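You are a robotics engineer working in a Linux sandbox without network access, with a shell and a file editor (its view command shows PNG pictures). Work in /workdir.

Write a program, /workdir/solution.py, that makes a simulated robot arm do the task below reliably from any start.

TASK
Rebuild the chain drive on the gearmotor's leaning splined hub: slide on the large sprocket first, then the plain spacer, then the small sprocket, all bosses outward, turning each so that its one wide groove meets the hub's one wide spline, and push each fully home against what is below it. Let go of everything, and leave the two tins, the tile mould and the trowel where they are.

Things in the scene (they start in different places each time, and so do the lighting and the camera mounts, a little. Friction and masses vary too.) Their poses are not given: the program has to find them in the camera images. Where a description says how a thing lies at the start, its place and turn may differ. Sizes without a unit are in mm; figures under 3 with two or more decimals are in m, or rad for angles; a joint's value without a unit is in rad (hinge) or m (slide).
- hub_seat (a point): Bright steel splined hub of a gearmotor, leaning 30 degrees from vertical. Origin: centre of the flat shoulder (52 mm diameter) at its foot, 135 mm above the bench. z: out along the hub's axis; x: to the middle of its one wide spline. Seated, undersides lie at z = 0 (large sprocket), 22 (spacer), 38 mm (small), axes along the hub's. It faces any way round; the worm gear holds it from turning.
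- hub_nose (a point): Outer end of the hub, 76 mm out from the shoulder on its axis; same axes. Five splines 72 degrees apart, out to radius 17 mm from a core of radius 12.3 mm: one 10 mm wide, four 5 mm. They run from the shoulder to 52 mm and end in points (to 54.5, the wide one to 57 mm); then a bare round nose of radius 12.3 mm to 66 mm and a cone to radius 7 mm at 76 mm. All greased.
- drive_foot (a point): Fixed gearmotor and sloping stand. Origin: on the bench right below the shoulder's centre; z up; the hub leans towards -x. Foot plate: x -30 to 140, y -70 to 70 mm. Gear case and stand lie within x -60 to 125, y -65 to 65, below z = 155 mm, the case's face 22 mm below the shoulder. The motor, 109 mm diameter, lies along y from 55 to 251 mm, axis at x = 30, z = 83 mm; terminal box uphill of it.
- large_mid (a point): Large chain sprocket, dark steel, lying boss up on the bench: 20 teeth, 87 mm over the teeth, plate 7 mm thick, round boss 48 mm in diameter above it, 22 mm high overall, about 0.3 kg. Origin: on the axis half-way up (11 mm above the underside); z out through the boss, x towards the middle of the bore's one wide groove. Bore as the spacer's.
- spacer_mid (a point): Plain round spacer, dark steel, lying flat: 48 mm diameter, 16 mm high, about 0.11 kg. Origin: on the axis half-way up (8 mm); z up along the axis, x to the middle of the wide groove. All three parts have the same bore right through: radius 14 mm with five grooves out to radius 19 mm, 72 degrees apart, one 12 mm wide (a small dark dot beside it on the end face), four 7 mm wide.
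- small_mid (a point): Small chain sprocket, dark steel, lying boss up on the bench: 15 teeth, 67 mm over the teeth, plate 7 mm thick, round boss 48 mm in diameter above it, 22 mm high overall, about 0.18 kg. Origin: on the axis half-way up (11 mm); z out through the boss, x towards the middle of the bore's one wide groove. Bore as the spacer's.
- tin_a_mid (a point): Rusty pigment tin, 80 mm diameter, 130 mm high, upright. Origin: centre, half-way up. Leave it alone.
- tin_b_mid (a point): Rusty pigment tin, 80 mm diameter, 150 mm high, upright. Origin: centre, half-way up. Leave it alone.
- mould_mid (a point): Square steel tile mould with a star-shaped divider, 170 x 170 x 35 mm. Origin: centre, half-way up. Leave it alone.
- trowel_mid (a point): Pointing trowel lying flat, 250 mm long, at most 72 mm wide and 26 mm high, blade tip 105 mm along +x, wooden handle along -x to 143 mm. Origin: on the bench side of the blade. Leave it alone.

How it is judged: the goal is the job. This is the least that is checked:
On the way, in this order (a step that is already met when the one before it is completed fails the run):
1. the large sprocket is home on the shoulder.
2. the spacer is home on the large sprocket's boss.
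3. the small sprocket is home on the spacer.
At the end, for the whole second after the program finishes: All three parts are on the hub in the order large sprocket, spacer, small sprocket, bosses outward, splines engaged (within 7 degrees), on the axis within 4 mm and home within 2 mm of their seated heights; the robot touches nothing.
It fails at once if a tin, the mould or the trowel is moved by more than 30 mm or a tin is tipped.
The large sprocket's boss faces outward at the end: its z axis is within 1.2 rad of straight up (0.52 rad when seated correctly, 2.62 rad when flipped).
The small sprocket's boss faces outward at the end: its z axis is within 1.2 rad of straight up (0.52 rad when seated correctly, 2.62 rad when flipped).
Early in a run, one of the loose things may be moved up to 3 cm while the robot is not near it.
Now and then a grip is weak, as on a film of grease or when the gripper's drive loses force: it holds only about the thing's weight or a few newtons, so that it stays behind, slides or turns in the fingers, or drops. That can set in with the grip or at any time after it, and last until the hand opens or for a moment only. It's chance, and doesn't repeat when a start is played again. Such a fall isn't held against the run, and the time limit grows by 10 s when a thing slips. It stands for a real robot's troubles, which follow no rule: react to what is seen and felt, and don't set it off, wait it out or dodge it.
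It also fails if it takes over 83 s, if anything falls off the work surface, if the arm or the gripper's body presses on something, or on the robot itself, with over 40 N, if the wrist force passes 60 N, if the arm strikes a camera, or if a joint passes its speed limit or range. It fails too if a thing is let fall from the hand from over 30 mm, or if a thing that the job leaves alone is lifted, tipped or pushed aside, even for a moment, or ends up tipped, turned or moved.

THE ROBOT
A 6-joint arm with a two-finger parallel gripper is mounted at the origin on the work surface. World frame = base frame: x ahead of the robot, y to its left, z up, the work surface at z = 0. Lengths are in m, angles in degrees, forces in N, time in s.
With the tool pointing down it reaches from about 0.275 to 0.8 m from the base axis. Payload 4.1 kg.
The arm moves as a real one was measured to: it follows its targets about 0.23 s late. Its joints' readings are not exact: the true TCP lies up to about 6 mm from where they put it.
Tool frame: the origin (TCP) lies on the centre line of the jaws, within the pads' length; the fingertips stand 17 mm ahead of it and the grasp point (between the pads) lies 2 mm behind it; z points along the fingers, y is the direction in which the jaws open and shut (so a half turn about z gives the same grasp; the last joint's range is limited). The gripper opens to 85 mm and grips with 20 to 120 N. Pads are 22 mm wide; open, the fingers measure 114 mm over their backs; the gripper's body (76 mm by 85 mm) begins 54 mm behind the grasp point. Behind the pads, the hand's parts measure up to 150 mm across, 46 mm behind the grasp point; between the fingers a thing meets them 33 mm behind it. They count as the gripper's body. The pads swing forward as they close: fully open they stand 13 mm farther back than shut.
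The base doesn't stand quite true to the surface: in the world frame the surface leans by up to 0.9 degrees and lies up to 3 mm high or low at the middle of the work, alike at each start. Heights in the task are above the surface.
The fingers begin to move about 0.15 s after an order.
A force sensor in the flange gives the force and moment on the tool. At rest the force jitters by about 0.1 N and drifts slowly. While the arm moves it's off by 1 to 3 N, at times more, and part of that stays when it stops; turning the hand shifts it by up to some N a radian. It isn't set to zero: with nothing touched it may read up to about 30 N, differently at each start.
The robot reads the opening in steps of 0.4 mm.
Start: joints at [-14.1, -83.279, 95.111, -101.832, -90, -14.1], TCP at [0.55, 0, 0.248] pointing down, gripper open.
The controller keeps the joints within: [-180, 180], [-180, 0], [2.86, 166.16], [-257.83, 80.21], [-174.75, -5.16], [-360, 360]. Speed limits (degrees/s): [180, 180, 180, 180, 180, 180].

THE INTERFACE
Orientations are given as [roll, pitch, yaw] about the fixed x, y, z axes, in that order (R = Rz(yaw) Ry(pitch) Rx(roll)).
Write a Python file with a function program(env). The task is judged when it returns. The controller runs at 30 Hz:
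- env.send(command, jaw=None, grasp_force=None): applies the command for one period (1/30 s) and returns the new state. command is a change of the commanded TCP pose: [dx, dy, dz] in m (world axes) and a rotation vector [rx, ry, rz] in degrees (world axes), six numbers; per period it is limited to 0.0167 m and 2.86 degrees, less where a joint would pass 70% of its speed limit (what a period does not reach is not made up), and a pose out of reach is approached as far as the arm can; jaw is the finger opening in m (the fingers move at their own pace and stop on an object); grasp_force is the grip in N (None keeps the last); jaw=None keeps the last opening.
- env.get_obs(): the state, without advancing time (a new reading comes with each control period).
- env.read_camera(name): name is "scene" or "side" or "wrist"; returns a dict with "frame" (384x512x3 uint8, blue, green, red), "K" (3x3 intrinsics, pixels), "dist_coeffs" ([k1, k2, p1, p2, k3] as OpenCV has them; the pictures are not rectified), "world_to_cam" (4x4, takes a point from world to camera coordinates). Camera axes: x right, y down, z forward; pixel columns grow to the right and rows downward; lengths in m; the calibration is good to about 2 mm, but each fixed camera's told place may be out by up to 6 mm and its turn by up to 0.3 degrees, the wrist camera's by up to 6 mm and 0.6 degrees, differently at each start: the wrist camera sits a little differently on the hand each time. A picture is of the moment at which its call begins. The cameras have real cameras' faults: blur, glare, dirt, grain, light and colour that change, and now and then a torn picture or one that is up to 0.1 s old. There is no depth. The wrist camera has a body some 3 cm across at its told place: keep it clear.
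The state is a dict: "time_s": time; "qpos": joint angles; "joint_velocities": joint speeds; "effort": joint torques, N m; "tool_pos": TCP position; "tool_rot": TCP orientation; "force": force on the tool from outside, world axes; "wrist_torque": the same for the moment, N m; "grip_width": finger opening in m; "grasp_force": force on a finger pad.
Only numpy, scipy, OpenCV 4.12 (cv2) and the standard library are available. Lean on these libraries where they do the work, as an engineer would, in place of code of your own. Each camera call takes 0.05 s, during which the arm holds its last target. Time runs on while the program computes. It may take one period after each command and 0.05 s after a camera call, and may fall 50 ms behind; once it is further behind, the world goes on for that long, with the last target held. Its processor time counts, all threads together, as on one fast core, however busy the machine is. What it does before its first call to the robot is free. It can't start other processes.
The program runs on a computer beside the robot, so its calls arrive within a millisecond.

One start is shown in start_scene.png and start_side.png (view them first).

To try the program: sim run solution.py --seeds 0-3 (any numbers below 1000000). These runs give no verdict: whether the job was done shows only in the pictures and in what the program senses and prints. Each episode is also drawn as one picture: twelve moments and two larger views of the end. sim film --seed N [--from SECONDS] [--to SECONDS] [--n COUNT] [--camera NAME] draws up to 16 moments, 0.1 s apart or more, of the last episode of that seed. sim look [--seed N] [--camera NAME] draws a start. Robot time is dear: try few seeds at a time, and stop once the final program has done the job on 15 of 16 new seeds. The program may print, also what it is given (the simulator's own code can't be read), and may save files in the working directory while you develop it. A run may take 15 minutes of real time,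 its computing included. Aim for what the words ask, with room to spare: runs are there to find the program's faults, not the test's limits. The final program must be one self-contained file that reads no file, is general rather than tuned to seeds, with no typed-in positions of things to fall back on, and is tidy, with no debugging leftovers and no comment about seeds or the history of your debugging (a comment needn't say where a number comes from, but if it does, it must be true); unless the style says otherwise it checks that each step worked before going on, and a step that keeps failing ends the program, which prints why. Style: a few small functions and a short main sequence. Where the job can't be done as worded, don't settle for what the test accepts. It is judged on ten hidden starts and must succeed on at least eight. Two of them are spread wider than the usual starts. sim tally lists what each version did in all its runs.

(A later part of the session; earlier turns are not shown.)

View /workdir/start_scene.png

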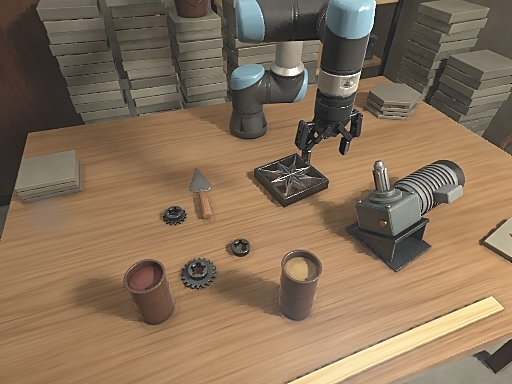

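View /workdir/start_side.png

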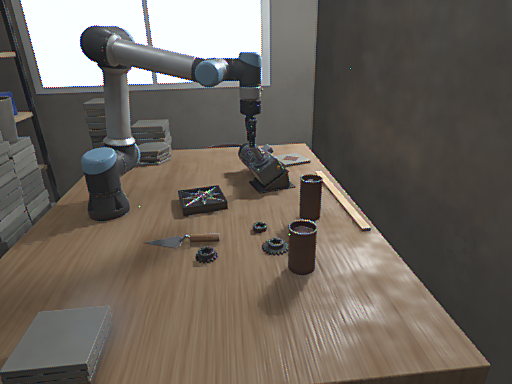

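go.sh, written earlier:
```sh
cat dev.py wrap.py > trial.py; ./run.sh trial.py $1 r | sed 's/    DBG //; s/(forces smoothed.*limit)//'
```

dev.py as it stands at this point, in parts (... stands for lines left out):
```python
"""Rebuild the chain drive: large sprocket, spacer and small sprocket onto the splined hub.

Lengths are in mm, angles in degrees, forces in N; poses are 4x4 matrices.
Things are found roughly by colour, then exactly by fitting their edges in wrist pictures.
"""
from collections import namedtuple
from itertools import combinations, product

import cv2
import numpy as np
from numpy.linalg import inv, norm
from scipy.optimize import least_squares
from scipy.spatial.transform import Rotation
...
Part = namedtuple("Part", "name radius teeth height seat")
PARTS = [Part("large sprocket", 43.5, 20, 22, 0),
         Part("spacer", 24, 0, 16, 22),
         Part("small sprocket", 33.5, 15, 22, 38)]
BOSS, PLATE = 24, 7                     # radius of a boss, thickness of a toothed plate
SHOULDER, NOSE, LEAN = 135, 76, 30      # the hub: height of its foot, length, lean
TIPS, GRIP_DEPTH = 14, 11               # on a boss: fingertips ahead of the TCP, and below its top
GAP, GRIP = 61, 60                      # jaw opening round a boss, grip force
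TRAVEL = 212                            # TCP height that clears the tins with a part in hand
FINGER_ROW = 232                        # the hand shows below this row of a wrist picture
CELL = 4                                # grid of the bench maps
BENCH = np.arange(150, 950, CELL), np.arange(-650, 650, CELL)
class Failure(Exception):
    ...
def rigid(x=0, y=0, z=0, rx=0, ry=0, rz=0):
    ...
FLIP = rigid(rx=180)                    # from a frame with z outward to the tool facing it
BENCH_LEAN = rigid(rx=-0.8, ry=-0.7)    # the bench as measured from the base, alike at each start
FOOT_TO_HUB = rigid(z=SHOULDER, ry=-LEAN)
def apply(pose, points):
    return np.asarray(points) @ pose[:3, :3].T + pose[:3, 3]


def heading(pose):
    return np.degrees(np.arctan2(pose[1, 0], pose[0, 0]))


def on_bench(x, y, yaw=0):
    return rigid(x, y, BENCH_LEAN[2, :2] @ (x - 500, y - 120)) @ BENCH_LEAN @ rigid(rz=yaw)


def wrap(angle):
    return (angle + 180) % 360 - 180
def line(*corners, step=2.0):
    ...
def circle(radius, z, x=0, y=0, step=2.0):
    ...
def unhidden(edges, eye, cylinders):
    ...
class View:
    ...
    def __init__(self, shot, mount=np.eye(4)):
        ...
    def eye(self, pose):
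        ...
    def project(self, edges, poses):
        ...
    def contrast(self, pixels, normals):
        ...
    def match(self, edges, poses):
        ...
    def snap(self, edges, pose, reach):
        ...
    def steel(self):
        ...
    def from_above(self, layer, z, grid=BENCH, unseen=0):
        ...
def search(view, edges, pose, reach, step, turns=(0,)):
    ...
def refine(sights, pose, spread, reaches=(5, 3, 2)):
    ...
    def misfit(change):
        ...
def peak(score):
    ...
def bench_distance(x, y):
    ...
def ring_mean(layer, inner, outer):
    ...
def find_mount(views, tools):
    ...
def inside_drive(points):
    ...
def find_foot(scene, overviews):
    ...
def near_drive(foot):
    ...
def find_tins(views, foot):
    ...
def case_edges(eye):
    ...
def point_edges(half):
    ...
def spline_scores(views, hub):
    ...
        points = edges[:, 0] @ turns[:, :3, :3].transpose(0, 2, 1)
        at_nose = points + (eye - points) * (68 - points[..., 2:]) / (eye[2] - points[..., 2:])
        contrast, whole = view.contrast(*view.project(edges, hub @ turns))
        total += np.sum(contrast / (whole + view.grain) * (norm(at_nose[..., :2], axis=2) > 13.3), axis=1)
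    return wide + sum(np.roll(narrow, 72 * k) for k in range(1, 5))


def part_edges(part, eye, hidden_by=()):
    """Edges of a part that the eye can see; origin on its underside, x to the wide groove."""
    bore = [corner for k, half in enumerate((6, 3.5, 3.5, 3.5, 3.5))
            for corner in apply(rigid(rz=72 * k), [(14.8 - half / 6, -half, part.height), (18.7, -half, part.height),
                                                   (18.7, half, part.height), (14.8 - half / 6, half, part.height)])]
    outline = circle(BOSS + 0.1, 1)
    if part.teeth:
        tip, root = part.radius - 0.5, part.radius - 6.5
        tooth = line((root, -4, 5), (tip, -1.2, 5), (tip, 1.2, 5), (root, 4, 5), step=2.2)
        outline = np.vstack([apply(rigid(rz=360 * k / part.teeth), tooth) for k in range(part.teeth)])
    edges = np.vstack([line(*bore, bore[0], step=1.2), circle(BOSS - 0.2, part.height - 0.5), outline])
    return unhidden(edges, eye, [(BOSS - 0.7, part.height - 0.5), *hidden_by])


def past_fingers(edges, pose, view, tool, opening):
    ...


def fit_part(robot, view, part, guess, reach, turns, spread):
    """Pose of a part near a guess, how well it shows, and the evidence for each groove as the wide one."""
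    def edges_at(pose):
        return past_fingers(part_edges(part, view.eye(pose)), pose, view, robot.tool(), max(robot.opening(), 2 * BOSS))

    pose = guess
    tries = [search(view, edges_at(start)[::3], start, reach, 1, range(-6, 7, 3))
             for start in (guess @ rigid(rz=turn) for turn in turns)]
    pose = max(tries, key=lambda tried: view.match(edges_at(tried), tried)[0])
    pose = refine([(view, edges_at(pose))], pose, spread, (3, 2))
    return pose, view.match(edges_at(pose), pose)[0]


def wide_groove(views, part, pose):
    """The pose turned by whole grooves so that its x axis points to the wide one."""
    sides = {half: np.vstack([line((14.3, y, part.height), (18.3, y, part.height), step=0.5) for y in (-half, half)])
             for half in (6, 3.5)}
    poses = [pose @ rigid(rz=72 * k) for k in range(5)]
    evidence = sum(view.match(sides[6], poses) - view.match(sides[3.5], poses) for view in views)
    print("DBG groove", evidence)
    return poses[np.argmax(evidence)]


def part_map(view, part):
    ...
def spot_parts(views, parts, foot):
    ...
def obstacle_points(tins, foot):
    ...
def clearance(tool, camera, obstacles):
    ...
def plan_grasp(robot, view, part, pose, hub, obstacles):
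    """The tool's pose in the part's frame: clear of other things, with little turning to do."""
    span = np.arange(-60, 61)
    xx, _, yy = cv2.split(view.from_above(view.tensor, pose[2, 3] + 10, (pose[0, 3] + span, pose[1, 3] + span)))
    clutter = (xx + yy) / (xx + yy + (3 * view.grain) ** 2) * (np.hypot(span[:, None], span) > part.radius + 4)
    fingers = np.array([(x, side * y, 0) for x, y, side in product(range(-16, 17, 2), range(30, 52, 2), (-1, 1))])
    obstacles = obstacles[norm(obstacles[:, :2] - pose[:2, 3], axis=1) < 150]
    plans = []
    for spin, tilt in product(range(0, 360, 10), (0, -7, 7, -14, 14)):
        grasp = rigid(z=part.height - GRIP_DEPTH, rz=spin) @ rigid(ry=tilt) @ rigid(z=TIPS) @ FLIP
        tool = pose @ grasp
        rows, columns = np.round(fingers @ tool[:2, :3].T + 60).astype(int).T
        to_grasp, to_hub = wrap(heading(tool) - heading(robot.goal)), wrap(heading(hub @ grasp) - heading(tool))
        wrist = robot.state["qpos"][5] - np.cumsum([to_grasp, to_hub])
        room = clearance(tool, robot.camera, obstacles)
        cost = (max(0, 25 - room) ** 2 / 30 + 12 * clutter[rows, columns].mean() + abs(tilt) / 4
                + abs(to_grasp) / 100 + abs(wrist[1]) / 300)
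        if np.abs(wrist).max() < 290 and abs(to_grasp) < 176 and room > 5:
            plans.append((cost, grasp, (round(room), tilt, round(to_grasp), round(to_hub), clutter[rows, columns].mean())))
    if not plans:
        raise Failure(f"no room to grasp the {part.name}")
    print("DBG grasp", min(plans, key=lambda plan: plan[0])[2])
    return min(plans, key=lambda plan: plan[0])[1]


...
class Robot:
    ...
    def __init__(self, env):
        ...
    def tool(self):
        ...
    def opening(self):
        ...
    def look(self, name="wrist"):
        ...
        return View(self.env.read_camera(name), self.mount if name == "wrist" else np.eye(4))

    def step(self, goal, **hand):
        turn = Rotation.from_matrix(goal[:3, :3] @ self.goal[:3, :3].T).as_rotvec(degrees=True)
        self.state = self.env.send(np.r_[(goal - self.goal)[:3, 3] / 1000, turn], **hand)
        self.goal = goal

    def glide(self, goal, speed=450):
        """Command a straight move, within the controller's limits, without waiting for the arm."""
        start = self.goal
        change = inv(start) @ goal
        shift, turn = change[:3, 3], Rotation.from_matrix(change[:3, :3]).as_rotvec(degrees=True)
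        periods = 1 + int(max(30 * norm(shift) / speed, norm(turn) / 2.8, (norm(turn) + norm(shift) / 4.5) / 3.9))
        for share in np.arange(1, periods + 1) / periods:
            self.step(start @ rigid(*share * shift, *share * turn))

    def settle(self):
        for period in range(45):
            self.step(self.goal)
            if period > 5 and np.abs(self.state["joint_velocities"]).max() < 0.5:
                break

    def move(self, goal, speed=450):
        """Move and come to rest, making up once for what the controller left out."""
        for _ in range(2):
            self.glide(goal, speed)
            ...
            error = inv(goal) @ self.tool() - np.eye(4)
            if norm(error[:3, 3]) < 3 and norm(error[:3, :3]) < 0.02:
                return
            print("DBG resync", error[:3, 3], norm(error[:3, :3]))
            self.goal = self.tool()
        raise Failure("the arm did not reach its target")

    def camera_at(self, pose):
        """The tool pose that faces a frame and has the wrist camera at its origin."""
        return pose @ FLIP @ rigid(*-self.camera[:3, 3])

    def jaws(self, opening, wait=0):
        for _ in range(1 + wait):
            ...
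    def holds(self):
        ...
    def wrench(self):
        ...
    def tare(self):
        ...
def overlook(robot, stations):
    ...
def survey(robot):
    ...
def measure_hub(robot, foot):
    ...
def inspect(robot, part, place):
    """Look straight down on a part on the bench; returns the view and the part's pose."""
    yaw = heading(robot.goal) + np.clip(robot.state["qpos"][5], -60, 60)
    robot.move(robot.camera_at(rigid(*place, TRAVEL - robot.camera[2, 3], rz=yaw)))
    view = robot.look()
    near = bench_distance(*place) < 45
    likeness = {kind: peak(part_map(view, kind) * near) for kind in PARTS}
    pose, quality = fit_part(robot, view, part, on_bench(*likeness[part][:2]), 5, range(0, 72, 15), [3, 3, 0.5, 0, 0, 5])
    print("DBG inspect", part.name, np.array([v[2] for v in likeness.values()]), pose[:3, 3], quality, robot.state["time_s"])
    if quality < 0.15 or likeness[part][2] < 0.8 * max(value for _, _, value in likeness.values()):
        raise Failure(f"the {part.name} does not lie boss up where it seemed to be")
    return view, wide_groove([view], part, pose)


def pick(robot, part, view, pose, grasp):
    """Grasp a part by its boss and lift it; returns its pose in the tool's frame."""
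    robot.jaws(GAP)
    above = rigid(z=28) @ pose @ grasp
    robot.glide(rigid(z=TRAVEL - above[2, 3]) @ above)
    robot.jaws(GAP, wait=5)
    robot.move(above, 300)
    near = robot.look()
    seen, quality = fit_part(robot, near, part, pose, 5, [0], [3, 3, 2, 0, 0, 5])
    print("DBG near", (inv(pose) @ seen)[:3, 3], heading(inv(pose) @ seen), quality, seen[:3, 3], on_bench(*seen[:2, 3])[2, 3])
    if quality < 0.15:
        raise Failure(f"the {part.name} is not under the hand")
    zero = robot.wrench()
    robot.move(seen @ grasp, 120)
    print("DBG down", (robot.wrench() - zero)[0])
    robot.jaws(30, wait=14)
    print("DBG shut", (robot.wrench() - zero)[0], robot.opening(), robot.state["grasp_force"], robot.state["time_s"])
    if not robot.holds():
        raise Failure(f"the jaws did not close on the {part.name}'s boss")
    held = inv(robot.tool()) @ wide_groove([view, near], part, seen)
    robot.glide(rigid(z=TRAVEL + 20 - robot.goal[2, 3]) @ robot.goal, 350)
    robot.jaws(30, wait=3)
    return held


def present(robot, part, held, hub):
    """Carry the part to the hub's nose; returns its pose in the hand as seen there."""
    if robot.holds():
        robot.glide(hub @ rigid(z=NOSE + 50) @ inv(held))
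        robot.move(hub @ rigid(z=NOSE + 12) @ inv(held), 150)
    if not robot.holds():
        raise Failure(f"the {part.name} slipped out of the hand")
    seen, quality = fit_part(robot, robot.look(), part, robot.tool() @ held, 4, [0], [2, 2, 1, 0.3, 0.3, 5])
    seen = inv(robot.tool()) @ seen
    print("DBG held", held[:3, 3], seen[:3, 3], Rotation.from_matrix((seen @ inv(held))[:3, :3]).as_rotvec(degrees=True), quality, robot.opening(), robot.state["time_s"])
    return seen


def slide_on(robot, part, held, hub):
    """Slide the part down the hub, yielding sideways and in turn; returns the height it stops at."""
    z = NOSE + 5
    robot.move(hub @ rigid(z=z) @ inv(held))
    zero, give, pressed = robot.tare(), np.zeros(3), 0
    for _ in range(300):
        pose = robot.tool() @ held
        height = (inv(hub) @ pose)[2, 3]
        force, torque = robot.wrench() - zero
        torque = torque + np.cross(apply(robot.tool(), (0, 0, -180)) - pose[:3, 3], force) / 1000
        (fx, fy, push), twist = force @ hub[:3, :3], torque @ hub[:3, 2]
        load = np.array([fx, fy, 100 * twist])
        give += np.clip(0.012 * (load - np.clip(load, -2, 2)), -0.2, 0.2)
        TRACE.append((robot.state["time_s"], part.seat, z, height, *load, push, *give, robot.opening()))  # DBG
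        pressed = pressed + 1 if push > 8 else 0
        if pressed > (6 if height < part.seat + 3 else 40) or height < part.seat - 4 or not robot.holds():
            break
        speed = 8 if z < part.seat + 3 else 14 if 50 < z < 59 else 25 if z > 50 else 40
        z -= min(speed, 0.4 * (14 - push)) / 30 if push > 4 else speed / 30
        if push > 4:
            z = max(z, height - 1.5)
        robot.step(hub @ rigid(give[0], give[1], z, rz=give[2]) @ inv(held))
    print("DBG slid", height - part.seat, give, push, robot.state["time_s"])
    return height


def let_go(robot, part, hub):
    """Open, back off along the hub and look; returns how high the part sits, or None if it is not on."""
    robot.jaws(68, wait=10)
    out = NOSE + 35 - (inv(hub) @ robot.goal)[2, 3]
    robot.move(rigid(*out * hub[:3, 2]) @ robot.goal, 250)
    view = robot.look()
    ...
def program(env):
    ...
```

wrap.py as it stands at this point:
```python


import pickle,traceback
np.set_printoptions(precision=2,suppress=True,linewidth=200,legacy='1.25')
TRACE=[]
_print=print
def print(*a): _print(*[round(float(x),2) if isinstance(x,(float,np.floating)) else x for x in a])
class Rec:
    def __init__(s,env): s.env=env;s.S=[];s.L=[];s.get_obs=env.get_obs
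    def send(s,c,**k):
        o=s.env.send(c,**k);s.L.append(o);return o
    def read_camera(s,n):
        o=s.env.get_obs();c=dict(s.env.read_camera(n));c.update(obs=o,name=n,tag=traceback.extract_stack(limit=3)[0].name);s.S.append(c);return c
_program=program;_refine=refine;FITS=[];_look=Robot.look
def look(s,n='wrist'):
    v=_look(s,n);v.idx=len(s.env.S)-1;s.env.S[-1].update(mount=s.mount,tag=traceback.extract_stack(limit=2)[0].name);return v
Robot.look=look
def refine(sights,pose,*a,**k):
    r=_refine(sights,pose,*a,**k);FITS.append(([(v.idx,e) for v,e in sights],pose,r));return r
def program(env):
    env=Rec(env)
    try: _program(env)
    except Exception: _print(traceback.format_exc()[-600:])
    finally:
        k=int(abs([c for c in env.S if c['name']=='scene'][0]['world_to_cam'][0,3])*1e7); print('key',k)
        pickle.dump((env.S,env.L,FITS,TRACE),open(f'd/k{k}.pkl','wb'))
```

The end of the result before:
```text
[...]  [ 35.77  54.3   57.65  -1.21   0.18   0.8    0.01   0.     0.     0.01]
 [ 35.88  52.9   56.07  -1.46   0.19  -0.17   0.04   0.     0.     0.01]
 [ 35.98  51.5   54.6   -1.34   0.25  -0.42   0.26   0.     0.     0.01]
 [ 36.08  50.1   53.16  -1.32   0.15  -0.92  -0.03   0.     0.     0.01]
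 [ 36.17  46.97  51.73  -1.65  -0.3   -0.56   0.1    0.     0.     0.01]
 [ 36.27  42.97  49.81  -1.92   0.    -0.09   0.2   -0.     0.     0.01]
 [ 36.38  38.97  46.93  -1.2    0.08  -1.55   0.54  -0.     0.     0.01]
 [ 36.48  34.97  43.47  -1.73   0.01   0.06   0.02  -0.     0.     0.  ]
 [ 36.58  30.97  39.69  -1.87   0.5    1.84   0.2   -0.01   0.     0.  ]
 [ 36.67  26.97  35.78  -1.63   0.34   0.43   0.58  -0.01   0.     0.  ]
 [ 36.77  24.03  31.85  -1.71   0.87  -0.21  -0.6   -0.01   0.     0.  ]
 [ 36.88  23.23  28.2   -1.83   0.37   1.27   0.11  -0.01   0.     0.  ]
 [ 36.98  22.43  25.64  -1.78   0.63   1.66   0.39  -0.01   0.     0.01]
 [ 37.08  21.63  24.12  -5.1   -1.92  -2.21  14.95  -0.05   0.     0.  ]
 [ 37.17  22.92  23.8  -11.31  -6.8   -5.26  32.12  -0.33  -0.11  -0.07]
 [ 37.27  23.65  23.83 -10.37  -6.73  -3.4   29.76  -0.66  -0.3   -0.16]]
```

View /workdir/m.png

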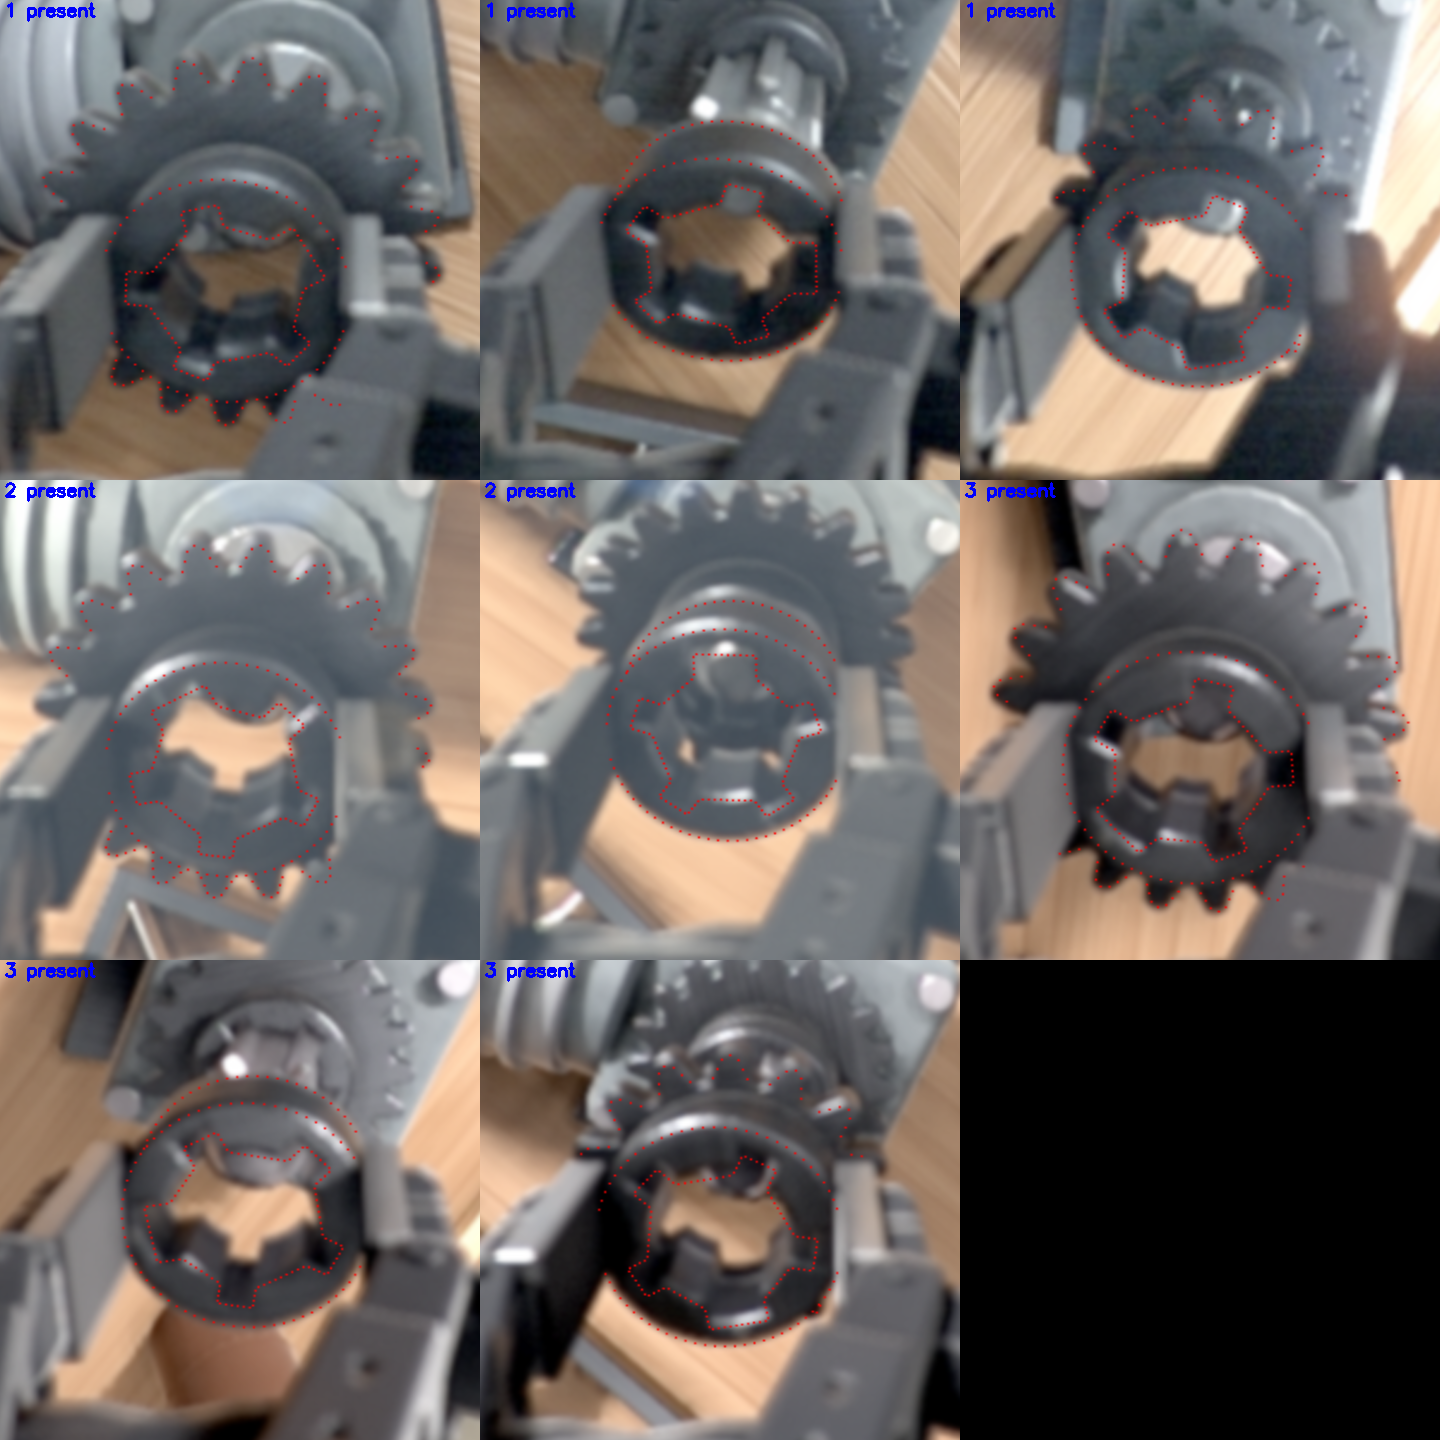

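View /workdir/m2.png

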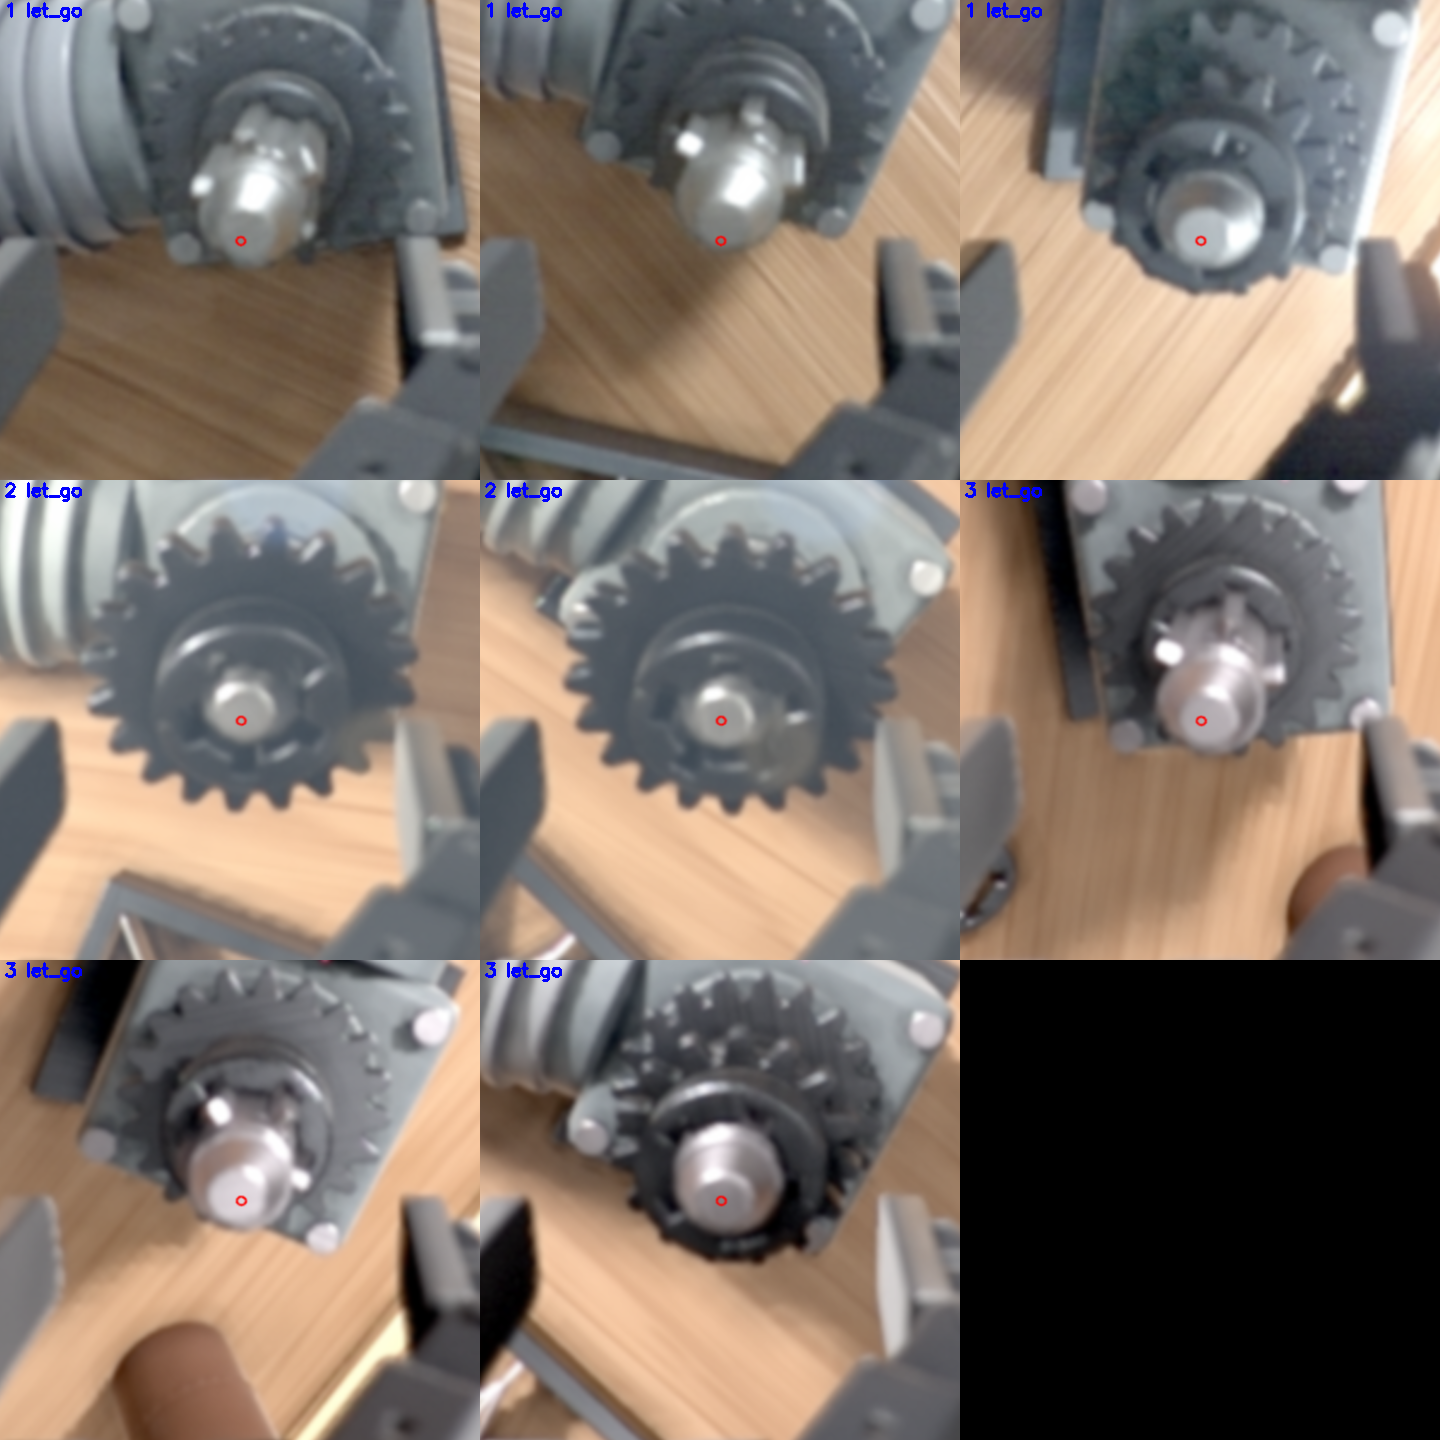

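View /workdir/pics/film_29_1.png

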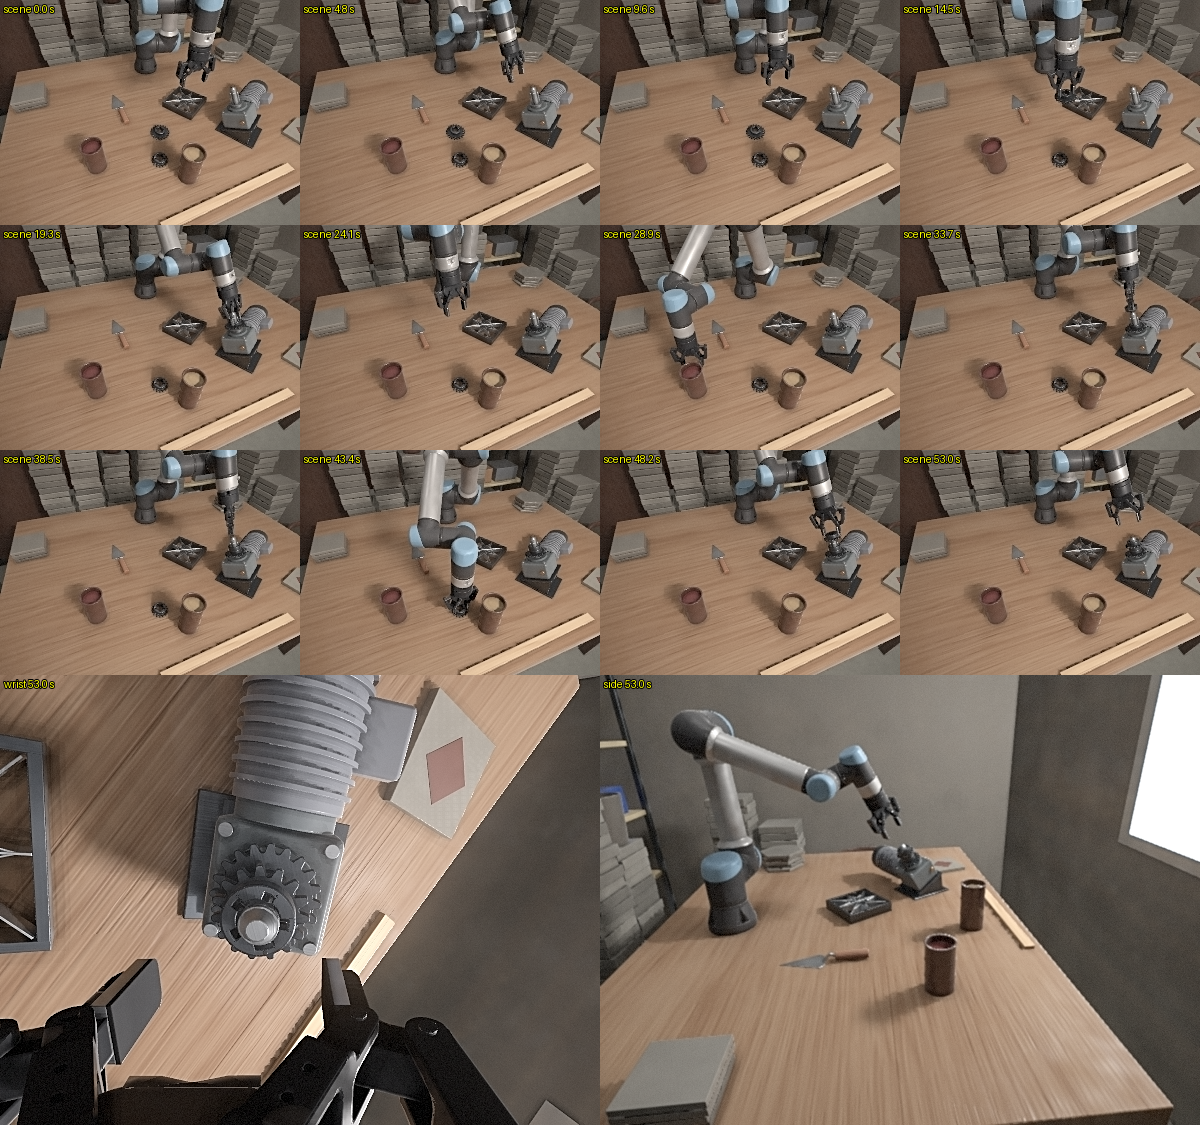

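```bash
cd /workdir; cat > ed.py <<'E'
import re
class Src:
    def __init__(s,f='dev.py'): s.f=f;s.t=open(f).read()
    def fn(s,name,new,ind=''):
        m=re.search(r'^%sdef %s\(.*?(?=^\s*\n(?:%s(?:def|class) |\n))'%(ind,name,ind),s.t+'\n\n\n',re.S|re.M);assert m,name
        s.t=s.t[:m.start()]+new.strip('\n')+'\n'+s.t[m.end():]
    def rep(s,a,b): assert s.t.count(a)==1,(a,s.t.count(a));s.t=s.t.replace(a,b)
    def save(s): open(s.f,'w').write(re.sub(r'\n{4,}','\n\n\n',s.t))
E
python3 - <<'E'
from ed import *
s=Src()
s.fn('part_edges','''
def lower_if_facing(edges, eye, drop):
    """An outline's samples, those whose wall faces the eye lowered to its foot, and which those are."""
    along, sight = edges[:, 1] - edges[:, 0], eye - edges[:, 0]
    facing = along[:, 1] * sight[:, 0] > along[:, 0] * sight[:, 1]
    return edges - np.multiply.outer(facing * drop, [(0, 0, 1)]), facing


@cache
def part_outlines(part):
    """The upper edges of a part's bore and outside, with the steel on their left."""
    bore = [corner for k, half in enumerate((6, 3.5, 3.5, 3.5, 3.5)) for corner in apply(
        rigid(z=part.height, rz=72 * k),
        [(14.8 - half / 6, -half, 0), (18.7, -half, 0), (18.7, half, 0), (14.8 - half / 6, half, 0)])]
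    outside = circle(BOSS, part.height - 0.8)
    if part.teeth:
        tip, root = part.radius - 0.5, part.radius - 7
        tooth = line((root, -4, 6.8), (tip, -1.2, 5), (tip, 1.2, 5), (root, 4, 6.8), step=2.2)
        outside = np.vstack([apply(rigid(rz=360 * k / part.teeth), tooth) for k in range(part.teeth)])
    return line(bore[0], *bore[::-1], step=1.2), outside


def part_edges(part, eye, hidden_by=()):
    """Edges of a part that the eye can see; origin on its underside, x to the wide groove."""
    bore, outside = part_outlines(part)
    outline, _ = lower_if_facing(outside, eye, 2 * outside[:, 0, 2] - (PLATE if part.teeth else part.height))
    below, facing = lower_if_facing(bore, eye, part.height - 0.5)
    at_top = below[:, 0] + (eye - below[:, 0]) * part.height / eye[2]
    edges = [unhidden(outline, eye, [(BOSS - 0.7, part.height - 1)]), bore, circle(BOSS - 0.2, part.height - 0.8, step=3)]
    if not hidden_by:
        edges.append(below[facing & (norm(at_top[:, :2], axis=1) < 14)])
    return unhidden(np.vstack(edges), eye, hidden_by)
''')
s.rep('from itertools','from functools import cache\nfrom itertools')
s.fn('wide_groove','''
def groove_evidence(view, part, pose):
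    """For each groove, counted from the pose's x axis, how much it looks wide rather than narrow."""
    wide, narrow = (np.vstack([line((14.3, y, part.height), (18.3, y, part.height), step=0.5) for y in (-half, half)])
                    for half in (6, 3.5))
    poses = [pose @ rigid(rz=72 * k) for k in range(5)]
    return view.match(wide, poses) - view.match(narrow, poses)
''')
s.rep('''    pose = guess
    tries''','    tries');s.rep('guess, how well it shows, and the evidence for each groove as the wide one.','guess, and how well it shows there.')
s.fn('glide','''
    def glide(self, goal, speed=450):
        """Command a straight move, within the controller's limits, without waiting for the arm."""
        start = self.goal
        change = inv(start) @ goal
        twist = np.degrees(np.arctan2(change[1, 0] - change[0, 1], change[0, 0] + change[1, 1]))
        if abs(self.state["qpos"][5] + twist + bearing(goal) - bearing(start)) > 320:
            twist -= 360 * np.sign(self.state["qpos"][5])
        swing = Rotation.from_matrix((change @ rigid(rz=-twist))[:3, :3]).as_rotvec(degrees=True)
        shift, turn = change[:3, 3], np.hypot(twist, norm(swing))
        periods = 1 + int(max(30 * norm(shift) / speed, turn / 2.8, (turn + norm(shift) / 4.5) / 3.9))
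        for share in np.arange(1, periods + 1) / periods:
            self.step(start @ rigid(*share * shift, *share * swing) @ rigid(rz=share * twist))
''','    ')
s.rep('def on_bench','''def bearing(pose):
    return np.degrees(np.arctan2(pose[1, 3], pose[0, 3]))


def on_bench''')
s.rep('if np.abs(wrist).max() < 290 and abs(to_grasp) < 176 and room > 5','if np.abs(wrist).max() < 240 and room > 5')
s.fn('inspect','''
def inspect(robot, part, place, obstacles):
    """Look straight down on a part from far, then from near; returns the far view and the part's pose."""
    def station(spot, height, yaw):
        return robot.camera_at(rigid(*spot, height, rz=yaw))

    def room(tool):
        return clearance(tool, robot.camera, obstacles)

    unwound = heading(robot.goal) + np.clip(robot.state["qpos"][5], -60, 60)
    yaw = unwound + max(range(-150, 181, 30), key=lambda turn: min(room(station(place, 205, unwound + turn)), 40) - abs(turn) / 20)
    robot.move(station(place, TRAVEL - robot.camera[2, 3], yaw))
    far = view = robot.look()
    near = bench_distance(*place) < 45
    likeness = {kind: peak(part_map(far, kind) * near) for kind in PARTS}
    spot = likeness[part][:2]
    if room(station(spot, 205, yaw)) > 22:
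        robot.glide(station(spot, TRAVEL - robot.camera[2, 3], yaw))
        robot.move(station(spot, 205, yaw))
        view = robot.look()
    pose, quality = fit_part(robot, view, part, on_bench(*spot), 6, range(0, 72, 15), [3, 3, 1, 0, 0, 5])
    evidence = groove_evidence(view, part, pose)
    print("DBG inspect", part.name, np.array([v[2] for v in likeness.values()]), pose[:3, 3], quality, evidence, view is far, robot.state["time_s"])
    if quality < 0.2 or likeness[part][2] < 0.8 * max(value for _, _, value in likeness.values()):
        raise Failure(f"the {part.name} does not lie boss up where it seemed to be")
    return far, pose @ rigid(rz=72 * np.argmax(evidence))
''')
s.rep('''    robot.glide(rigid(z=TRAVEL - above[2, 3]) @ above)
    robot.jaws(GAP, wait=5)
''','''    level = TRAVEL if norm(obstacles[:, :2] - pose[:2, 3], axis=1).min() < 165 else 90
    robot.rise(level)
    robot.glide(rigid(z=level - above[2, 3]) @ above)
    robot.jaws(GAP, wait=5)
''')
s.rep('def pick(robot, part, view, pose, grasp)','def pick(robot, part, pose, grasp, obstacles)')
s.rep('wide_groove([view, near], part, seen)','seen')
s.rep('''    robot.glide(rigid(z=TRAVEL + 20 - robot.goal[2, 3]) @ robot.goal, 350)
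    robot.jaws(30, wait=3)
''','''    robot.rise(TRAVEL + 20, 350)
''')
s.rep('''    def camera_at(''','''    def rise(self, height, speed=450):
        """Go straight up, until the arm is nearly at the height."""
        if self.goal[2, 3] < height:
            self.glide(rigid(z=height - self.goal[2, 3]) @ self.goal, speed)
            for _ in range(15):
                if self.tool()[2, 3] < height - 40:
                    self.step(self.goal)

    def camera_at(''')
s.rep('''    return seen


def slide_on''','''    return held


def slide_on''')
s.fn('slide_on','''
def slide_on(robot, part, held, hub):
    """Slide the part down the hub, yielding sideways and in turn; returns the height it stops at."""
    z = NOSE + 4
    robot.move(hub @ rigid(z=z) @ inv(held))
    zero, give, pressed, heights = robot.tare(), np.zeros(3), 0, []
    for _ in range(300):
        pose = robot.tool() @ held
        height = (inv(hub) @ pose)[2, 3]
        heights.append(height)
        force, torque = robot.wrench() - zero
        torque = torque + np.cross(apply(robot.tool(), (0, 0, -180)) - pose[:3, 3], force) / 1000
        (fx, fy, push), twist = force @ hub[:3, :3], torque @ hub[:3, 2]
        load = np.array([fx, fy, 100 * twist])
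        give += np.clip(0.015 * (load - np.clip(load, -2, 2)), -0.15, 0.15)
        TRACE.append((robot.state["time_s"], part.seat, z, height, *load, push, *give, robot.opening()))  # DBG
        pressed += push > 6 and height < part.seat + 4
        if pressed > 8 or len(heights) > 30 and heights[-30] - height < 0.5 or height < part.seat - 4 or not robot.holds():
            break
        if push > 6:
            z = max(z, height - 0.3) + 0.002 * (push - 14)
        else:
            z -= (6 if z < part.seat + 6 else 35 if z < 50 else 25 if 59 < z < 74 else 14) / 30
        robot.step(hub @ rigid(give[0], give[1], z, rz=give[2]) @ inv(held))
    print("DBG slid", height - part.seat, give, push, robot.opening(), robot.state["time_s"])
    return height
''')
s.fn('program','''
def program(env):
    robot = Robot(env)
    foot, places, tins = survey(robot)
    hubs = measure_hub(robot, foot)
    for part in PARTS:
        seen = find_tins([robot.look("scene"), robot.look("side")], foot)
        tins = seen if len(seen) == 2 else tins + seen
        obstacles = obstacle_points(tins, foot)
        view, pose = inspect(robot, part, places[part], obstacles)
        grasp = plan_grasp(robot, view, part, pose, hubs[0], obstacles)
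        held = present(robot, part, pick(robot, part, pose, grasp, obstacles), hubs[0])
        height = slide_on(robot, part, held, hubs[0])
        let_go(robot, part, hubs[0])
        assert abs(height - part.seat) < 4
''')
s.save()
E
sed -i 's/\[-600:\]/[-150:]/' wrap.py; ./go.sh 4-9 | grep -v "^mount\|^tins\|drawn"
```

```text
seed 4: ran (41.64 s, 0.31 s of it while the program computed)
  peaks : {'wrist_N': 22.26, 'joint_speed': 0.62}
  printed:
spots [ 606.   -282.      0.75  534.   -450.      0.86  574.    -62.      0.78]
hub [655.81 114.17 139.53] [-29.31   0.81  49.23] [39, 327, 183, 111, 255] [98.31 53.64 53.48 49.05 44.58] 64.19 8.39
inspect large sprocket [0.78 0.1  0.33] [ 600.2  -265.3     9.15] 0.48 [ 0.95 -0.65 -0.59 -0.56 -0.61] False 11.69
grasp (29, 0, 58, 15, 0.022438953)
near [1.03 1.   1.88] -0.11 0.39 [ 600.65 -263.92   11.01] 6.59
down [ 0.14 -0.63 -0.18]
shut [-0.81  0.51  7.88] 45.03 60.15 15.66
held [-0.01 -0.41 25.69] [ 0.61  0.5  25.49] [ 0.35 -1.24 -0.41] 0.36 45.03 18.26
slid 3.84 [-0.44  0.64 -0.86] 14.71 45.03 22.61
seated 5.5 0.24 23.94
inspect spacer [0.07 0.84 0.34] [ 536.62 -445.23    9.51] 0.51 [ 0.23 -0.19 -0.6  -0.58  0.07] False 27.64
grasp (27, 0, -143, 14, 0.10539763)
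near [-2.18 -1.15  0.64] -2.53 0.44 [ 535.25 -447.28   10.17] 8.35
down [-0.35 -0.32 -0.17]
shut [-0.53  0.16  4.51] 45.42 61.86 32.61
held [-0.04  0.34 19.54] [-0.34  0.34 19.42] [-0.09  0.05 -3.95] 0.42 45.42 35.54
slid 31.54 [-2.4   0.    0.25] 6.2 45.42 39.02
seated -2.5 0.15 40.19
    ~~^^^^^
      File "/workdir/trial.py", line 702, in program
        assert abs(height - part.seat) < 4
               ^^^^^^^^^^^^^^^^^^^^^^^^^^^
    AssertionError
    
seed 5: ran (54.43 s, 0.31 s of it while the program computed)
  peaks : {'wrist_N': 18.13, 'joint_speed': 0.59}
  printed:
spots [ 590.   -254.      0.59  382.   -250.      0.93  470.   -186.      0.58]
hub [643.51 167.46 139.21] [-29.27  -2.74  49.18] [200, 56, 344, 272, 128] [103.77  70.59  66.53  63.44  63.36] 70.59 8.39
inspect large sprocket [0.7  0.13 0.36] [ 587.99 -252.8     8.08] 0.33 [-0.62 -0.4  -0.29 -0.17  0.53] False 11.62
grasp (46, 0, 8, -93, 0.026313955)
near [0.51 1.23 2.14] -0.03 0.42 [ 589.28 -252.59   10.24] 6.29
down [-0.37  0.31 -0.1 ]
shut [-0.73  0.58  6.52] 45.42 60.82 15.09
held [-0.28 -0.27 25.56] [ 0.46  0.8  24.85] [-0.12 -0.03  0.2 ] 0.35 45.42 18.29
slid 3.31 [1.49 1.   2.38] 12.05 45.42 22.71
seated -4.0 0.18 24.07
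inspect spacer [0.06 0.82 0.3 ] [ 404.91 -259.16    4.3 ] 0.44 [-0.43 -0.39  0.29 -0.11 -0.67] False 27.74
grasp (100, 0, 55, 36, 0.031010363)
near [ 0.47 -1.03 -0.37] 0.85 0.56 [ 404.53 -258.09    3.92] 4.11
down [0.23 0.18 0.29]
shut [-0.48  1.41  8.94] 45.82 60.08 30.94
held [-0.07 -0.5  19.49] [-0.43 -0.29 18.19] [0.06 0.02 0.79] 0.36 45.42 33.74
slid 0.08 [ 0.7  -0.51  2.19] 10.73 45.42 38.42
seated 1.0 0.32 39.73
inspect small sprocket [0.18 0.5  0.62] [ 467.33 -181.08    4.81] 0.35 [-0.47 -0.39 -0.49  0.15 -0.42] False 43.06
grasp (100, 0, 9, -38, 0.054451168)
near [-1.03  1.08  2.44] -0.25 0.42 [ 468.74 -180.63    7.26] 3.82
down [-0.15  0.8   0.32]
shut [-0.94  1.21 10.09] 45.42 59.72 45.73
held [-0.27 -0.42 25.57] [ 0.99  0.58 24.32] [-0.08  0.05 -0.59] 0.24 45.03 48.42
slid 3.54 [ 0.    0.22 -0.06] 8.57 45.03 51.81
seated 1.5 0.18 52.98
seed 6: ran (57.58 s, 0.3 s of it while the program computed)
  peaks : {'wrist_N': 19.43, 'joint_speed': 0.58}
  printed:
spots [ 542.   -278.      0.83  442.   -506.      0.87  554.    -50.      0.79]
hub [619.02  83.59 138.88] [-29.01  -4.22  49.23] [172, 244, 100, 28, 316] [91.1  68.27 63.84 60.25 59.13] 78.19 8.35
hub [619.    83.62 138.84] [-29.07  -4.2   49.2 ] [174, 30, 102, 318, 246] [122.89  84.87  77.55  76.4   69.73] 103.29 9.78
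inspect large sprocket [0.82 0.11 0.3 ] [ 528.15 -287.42    7.38] 0.3 [-0.34 -0.44  0.3  -0.68 -0.15] False 12.95
grasp (33, 0, -75, 26, 0.0173501)
near [0.3  1.71 0.95] -0.4 0.3 [ 527.16 -288.84    8.34] 6.04
down [ 0.14 -0.25 -0.18]
shut [-0.29  0.64  7.47] 45.42 60.18 17.12
held [-0.29  0.43 25.87] [ 1.44  0.44 24.64] [-0.01  0.24 -0.58] 0.41 45.42 19.82
slid 2.15 [ 0.42  0.7  -1.35] 10.28 45.42 24.47
seated 1.5 0.15 25.83
inspect spacer [0.07 0.92 0.35] [ 442.66 -498.19   11.92] 0.32 [-0.36 -0.36 -0.49  0.37 -0.19] False 29.47
grasp (100, 0, -1, -73, 0.044113528)
near [ 0.25  0.83 -1.31] 0.31 0.32 [ 443.43 -498.62   10.62] 7.95
down [ 0.3  -0.1   0.94]
shut [0.55 0.44 6.01] 45.42 61.39 32.87
held [-0.32 -0.22 19.78] [-0.31  0.14 20.56] [ 0.07 -0.   -0.18] 0.44 45.42 36.3
slid 2.45 [ 0.34  0.94 -0.73] 8.92 45.42 40.32
seated -1.0 0.21 41.62
inspect small sprocket [0.19 0.41 0.76] [553.02 -49.77   4.94] 0.28 [-0.42  0.61 -0.39 -0.23 -0.17] False 44.92
grasp (32, 0, -3, 111, 0.053811416)
near [-0.29 -0.69  1.07] 0.6 0.33 [553.57 -50.25   6.02] 3.03
down [0.19 0.1  0.24]
shut [-1.15  1.05  7.95] 45.42 60.32 48.32
held [-0.45 -0.11 25.75] [ 1.15  0.49 25.63] [ 0.24 -0.16  0.52] 0.28 45.42 51.35
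slid 2.62 [ 0.73  0.   -0.43] 11.81 45.42 54.9
seated -0.5 0.16 56.13
seed 7: ran (26.87 s, 0.32 s of it while the program computed)
  peaks : {'wrist_N': 13.74, 'joint_speed': 0.59}
  printed:
spots [ 282.   -330.      0.72  594.   -286.      0.93  482.   -182.      0.81]
hub [626.43 182.68 138.73] [-29.13  -1.49  49.32] [291, 3, 75, 147, 219] [84.36 74.41 62.41 58.39 56.78] 74.85 8.4
hub [626.45 182.73 138.72] [-29.12  -1.48  49.33] [286, 142, 70, 214, 358] [113.39  83.23  77.99  76.13  57.52] 94.02 9.73
inspect large sprocket [0.85 0.1  0.29] [ 283.78 -326.04    5.38] 0.39 [-0.6  -0.45 -0.52 -0.21  0.58] False 13.33
grasp (100, 0, 0, -41, 0.056747045)
near [1.69 1.14 1.71] 0.12 0.39 [ 285.79 -325.96    7.12] 3.61
down [-0.11  0.07  0.38]
shut [-0.91  2.15 12.47] 45.03 59.35 16.0
held [-0.15 -0.52 25.53] [ 0.51  0.92 25.31] [-1.06 -0.98  0.39] 0.38 45.03 19.1
slid 4.02 [0.16 0.35 1.92] 6.91 45.03 24.08
seated 2.0 0.16 25.42
    ~~^^^^^
      File "/workdir/trial.py", line 702, in program
        assert abs(height - part.seat) < 4
               ^^^^^^^^^^^^^^^^^^^^^^^^^^^
    AssertionError
    
seed 8: ran (57.41 s, 0.29 s of it while the program computed)
  peaks : {'wrist_N': 22.61, 'joint_speed': 0.52}
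  printed:
spots [ 634.   -158.      0.83  454.   -246.      0.95  478.   -362.      0.81]
hub [600.03 199.83 138.25] [-26.96 -10.68  49.42] [131, 59, 347, 275, 203] [95.59 68.06 67.07 57.04 52.46] 72.75 8.51
inspect large sprocket [0.85 0.11 0.35] [ 630.46 -151.95    7.66] 0.38 [-0.39 -0.51  0.76 -0.71 -0.13] False 11.64
grasp (38, 0, -44, -3, 0.036042057)
near [-0.01  1.61  0.71] 0.53 0.4 [ 629.82 -153.42    8.38] 5.4
down [-0.16 -0.25 -0.25]
shut [-0.42  0.17  6.2 ] 45.42 61.2 15.47
held [-0.38  0.17 25.58] [ 1.01  0.81 24.41] [-1.63  0.55  0.49] 0.37 45.42 18.04
slid 1.59 [-0.03  1.35  0.55] 11.29 45.42 22.99
seated -4.0 0.07 24.36
inspect spacer [0.05 0.9  0.32] [ 454.15 -234.51    5.89] 0.48 [-0.44 -0.35 -0.58  0.37 -0.56] False 27.73
grasp (100, 0, -1, -89, 0.11348038)
near [0.6  0.68 0.24] -0.11 0.52 [ 454.56 -235.31    6.15] 4.41
down [ 0.26  0.07 -0.4 ]
shut [-1.15  1.22  8.2 ] 45.42 60.06 31.26
held [-0.3  -0.25 19.46] [-0.34  0.4  19.7 ] [-0.27  0.32 -0.15] 0.48 45.42 34.49
slid 3.4 [0.   1.52 1.72] 8.26 45.42 38.34
seated -1.0 0.2 39.64
inspect small sprocket [0.2  0.36 0.77] [ 479.11 -354.73    7.9 ] 0.35 [-0.38 -0.51 -0.22 -0.49  0.41] False 43.27
grasp (31, 0, -18, -170, 0.07784442)
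near [ 0.08 -1.11  1.24] -0.48 0.44 [ 478.48 -355.64    9.14] 6.38
down [ 0.57  0.44 -0.  ]
shut [-0.68  1.71  8.72] 45.42 59.96 46.88
held [-0.46  0.05 25.64] [ 0.97  0.81 25.36] [0.11 0.13 0.56] 0.34 45.42 50.91
slid 1.95 [1.12 1.01 0.05] 15.37 45.42 54.79
seated -4.0 0.14 55.96
seed 9: ran (56.54 s, 0.29 s of it while the program computed)
  peaks : {'wrist_N': 20.67, 'joint_speed': 0.53}
  printed:
spots [ 554.   -234.      0.71  674.   -190.      0.88  398.   -298.      0.71]
hub [648.91  72.71 141.08] [-27.3  -10.72  49.23] [77, 5, 149, 221, 293] [84.06 46.05 43.47 41.04 38.84] 52.3 8.38
inspect large sprocket [0.75 0.18 0.29] [ 552.65 -233.8     9.13] 0.34 [-0.55 -0.47 -0.49 -0.07  0.67] False 11.41
grasp (55, 0, -57, 127, 0.016561126)
near [-1.06 -0.93 -0.56] 0.63 0.35 [ 551.32 -234.27    8.56] 5.57
down [0.01 0.46 0.24]
shut [-1.28  1.27  8.1 ] 45.42 60.3 15.41
held [-0.34  0.32 25.63] [ 1.98  0.72 23.13] [ 0.16 -0.54  0.6 ] 0.25 45.42 18.64
slid 1.14 [ 0.    0.07 -0.  ] 10.56 45.42 23.43
seated 5.5 0.23 24.79
inspect spacer [0.09 0.82 0.36] [ 668.39 -180.26    9.84] 0.43 [-0.47 -0.41 -0.39  0.43 -0.34] False 27.79
grasp (22, 0, -12, -108, 0.13209766)
near [ 0.26  0.28 -0.26] -0.27 0.48 [ 668.33 -180.64    9.59] 6.25
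down [ 0.43 -0.02  0.22]
shut [-0.34  0.44  5.76] 45.42 61.5 31.36
held [-0.43 -0.05 19.64] [-0.25  0.5  18.86] [-0.31  0.27  0.16] 0.42 45.42 34.42
slid 0.66 [-0.17  2.7   0.2 ] 11.88 45.42 39.04
seated -4.0 0.17 40.38
inspect small sprocket [0.12 0.28 0.76] [ 394.11 -295.58    7.14] 0.34 [-0.28  0.11 -0.27  0.53 -0.5 ] False 43.77
grasp (100, 0, -10, -147, 0.058164377)
near [0.51 0.1  0.54] 0.17 0.39 [ 393.98 -296.07    7.69] 4.51
down [ 0.03 -0.36 -0.14]
shut [-1.82  2.1  10.66] 45.42 59.6 46.44
held [-0.47  0.26 25.6 ] [ 0.35  0.62 25.84] [0.69 1.62 0.07] 0.37 45.03 50.04
slid 2.05 [ 0.43  2.1  -0.42] 13.16 45.03 53.89
seated -4.0 0.14 55.09
6 run
```

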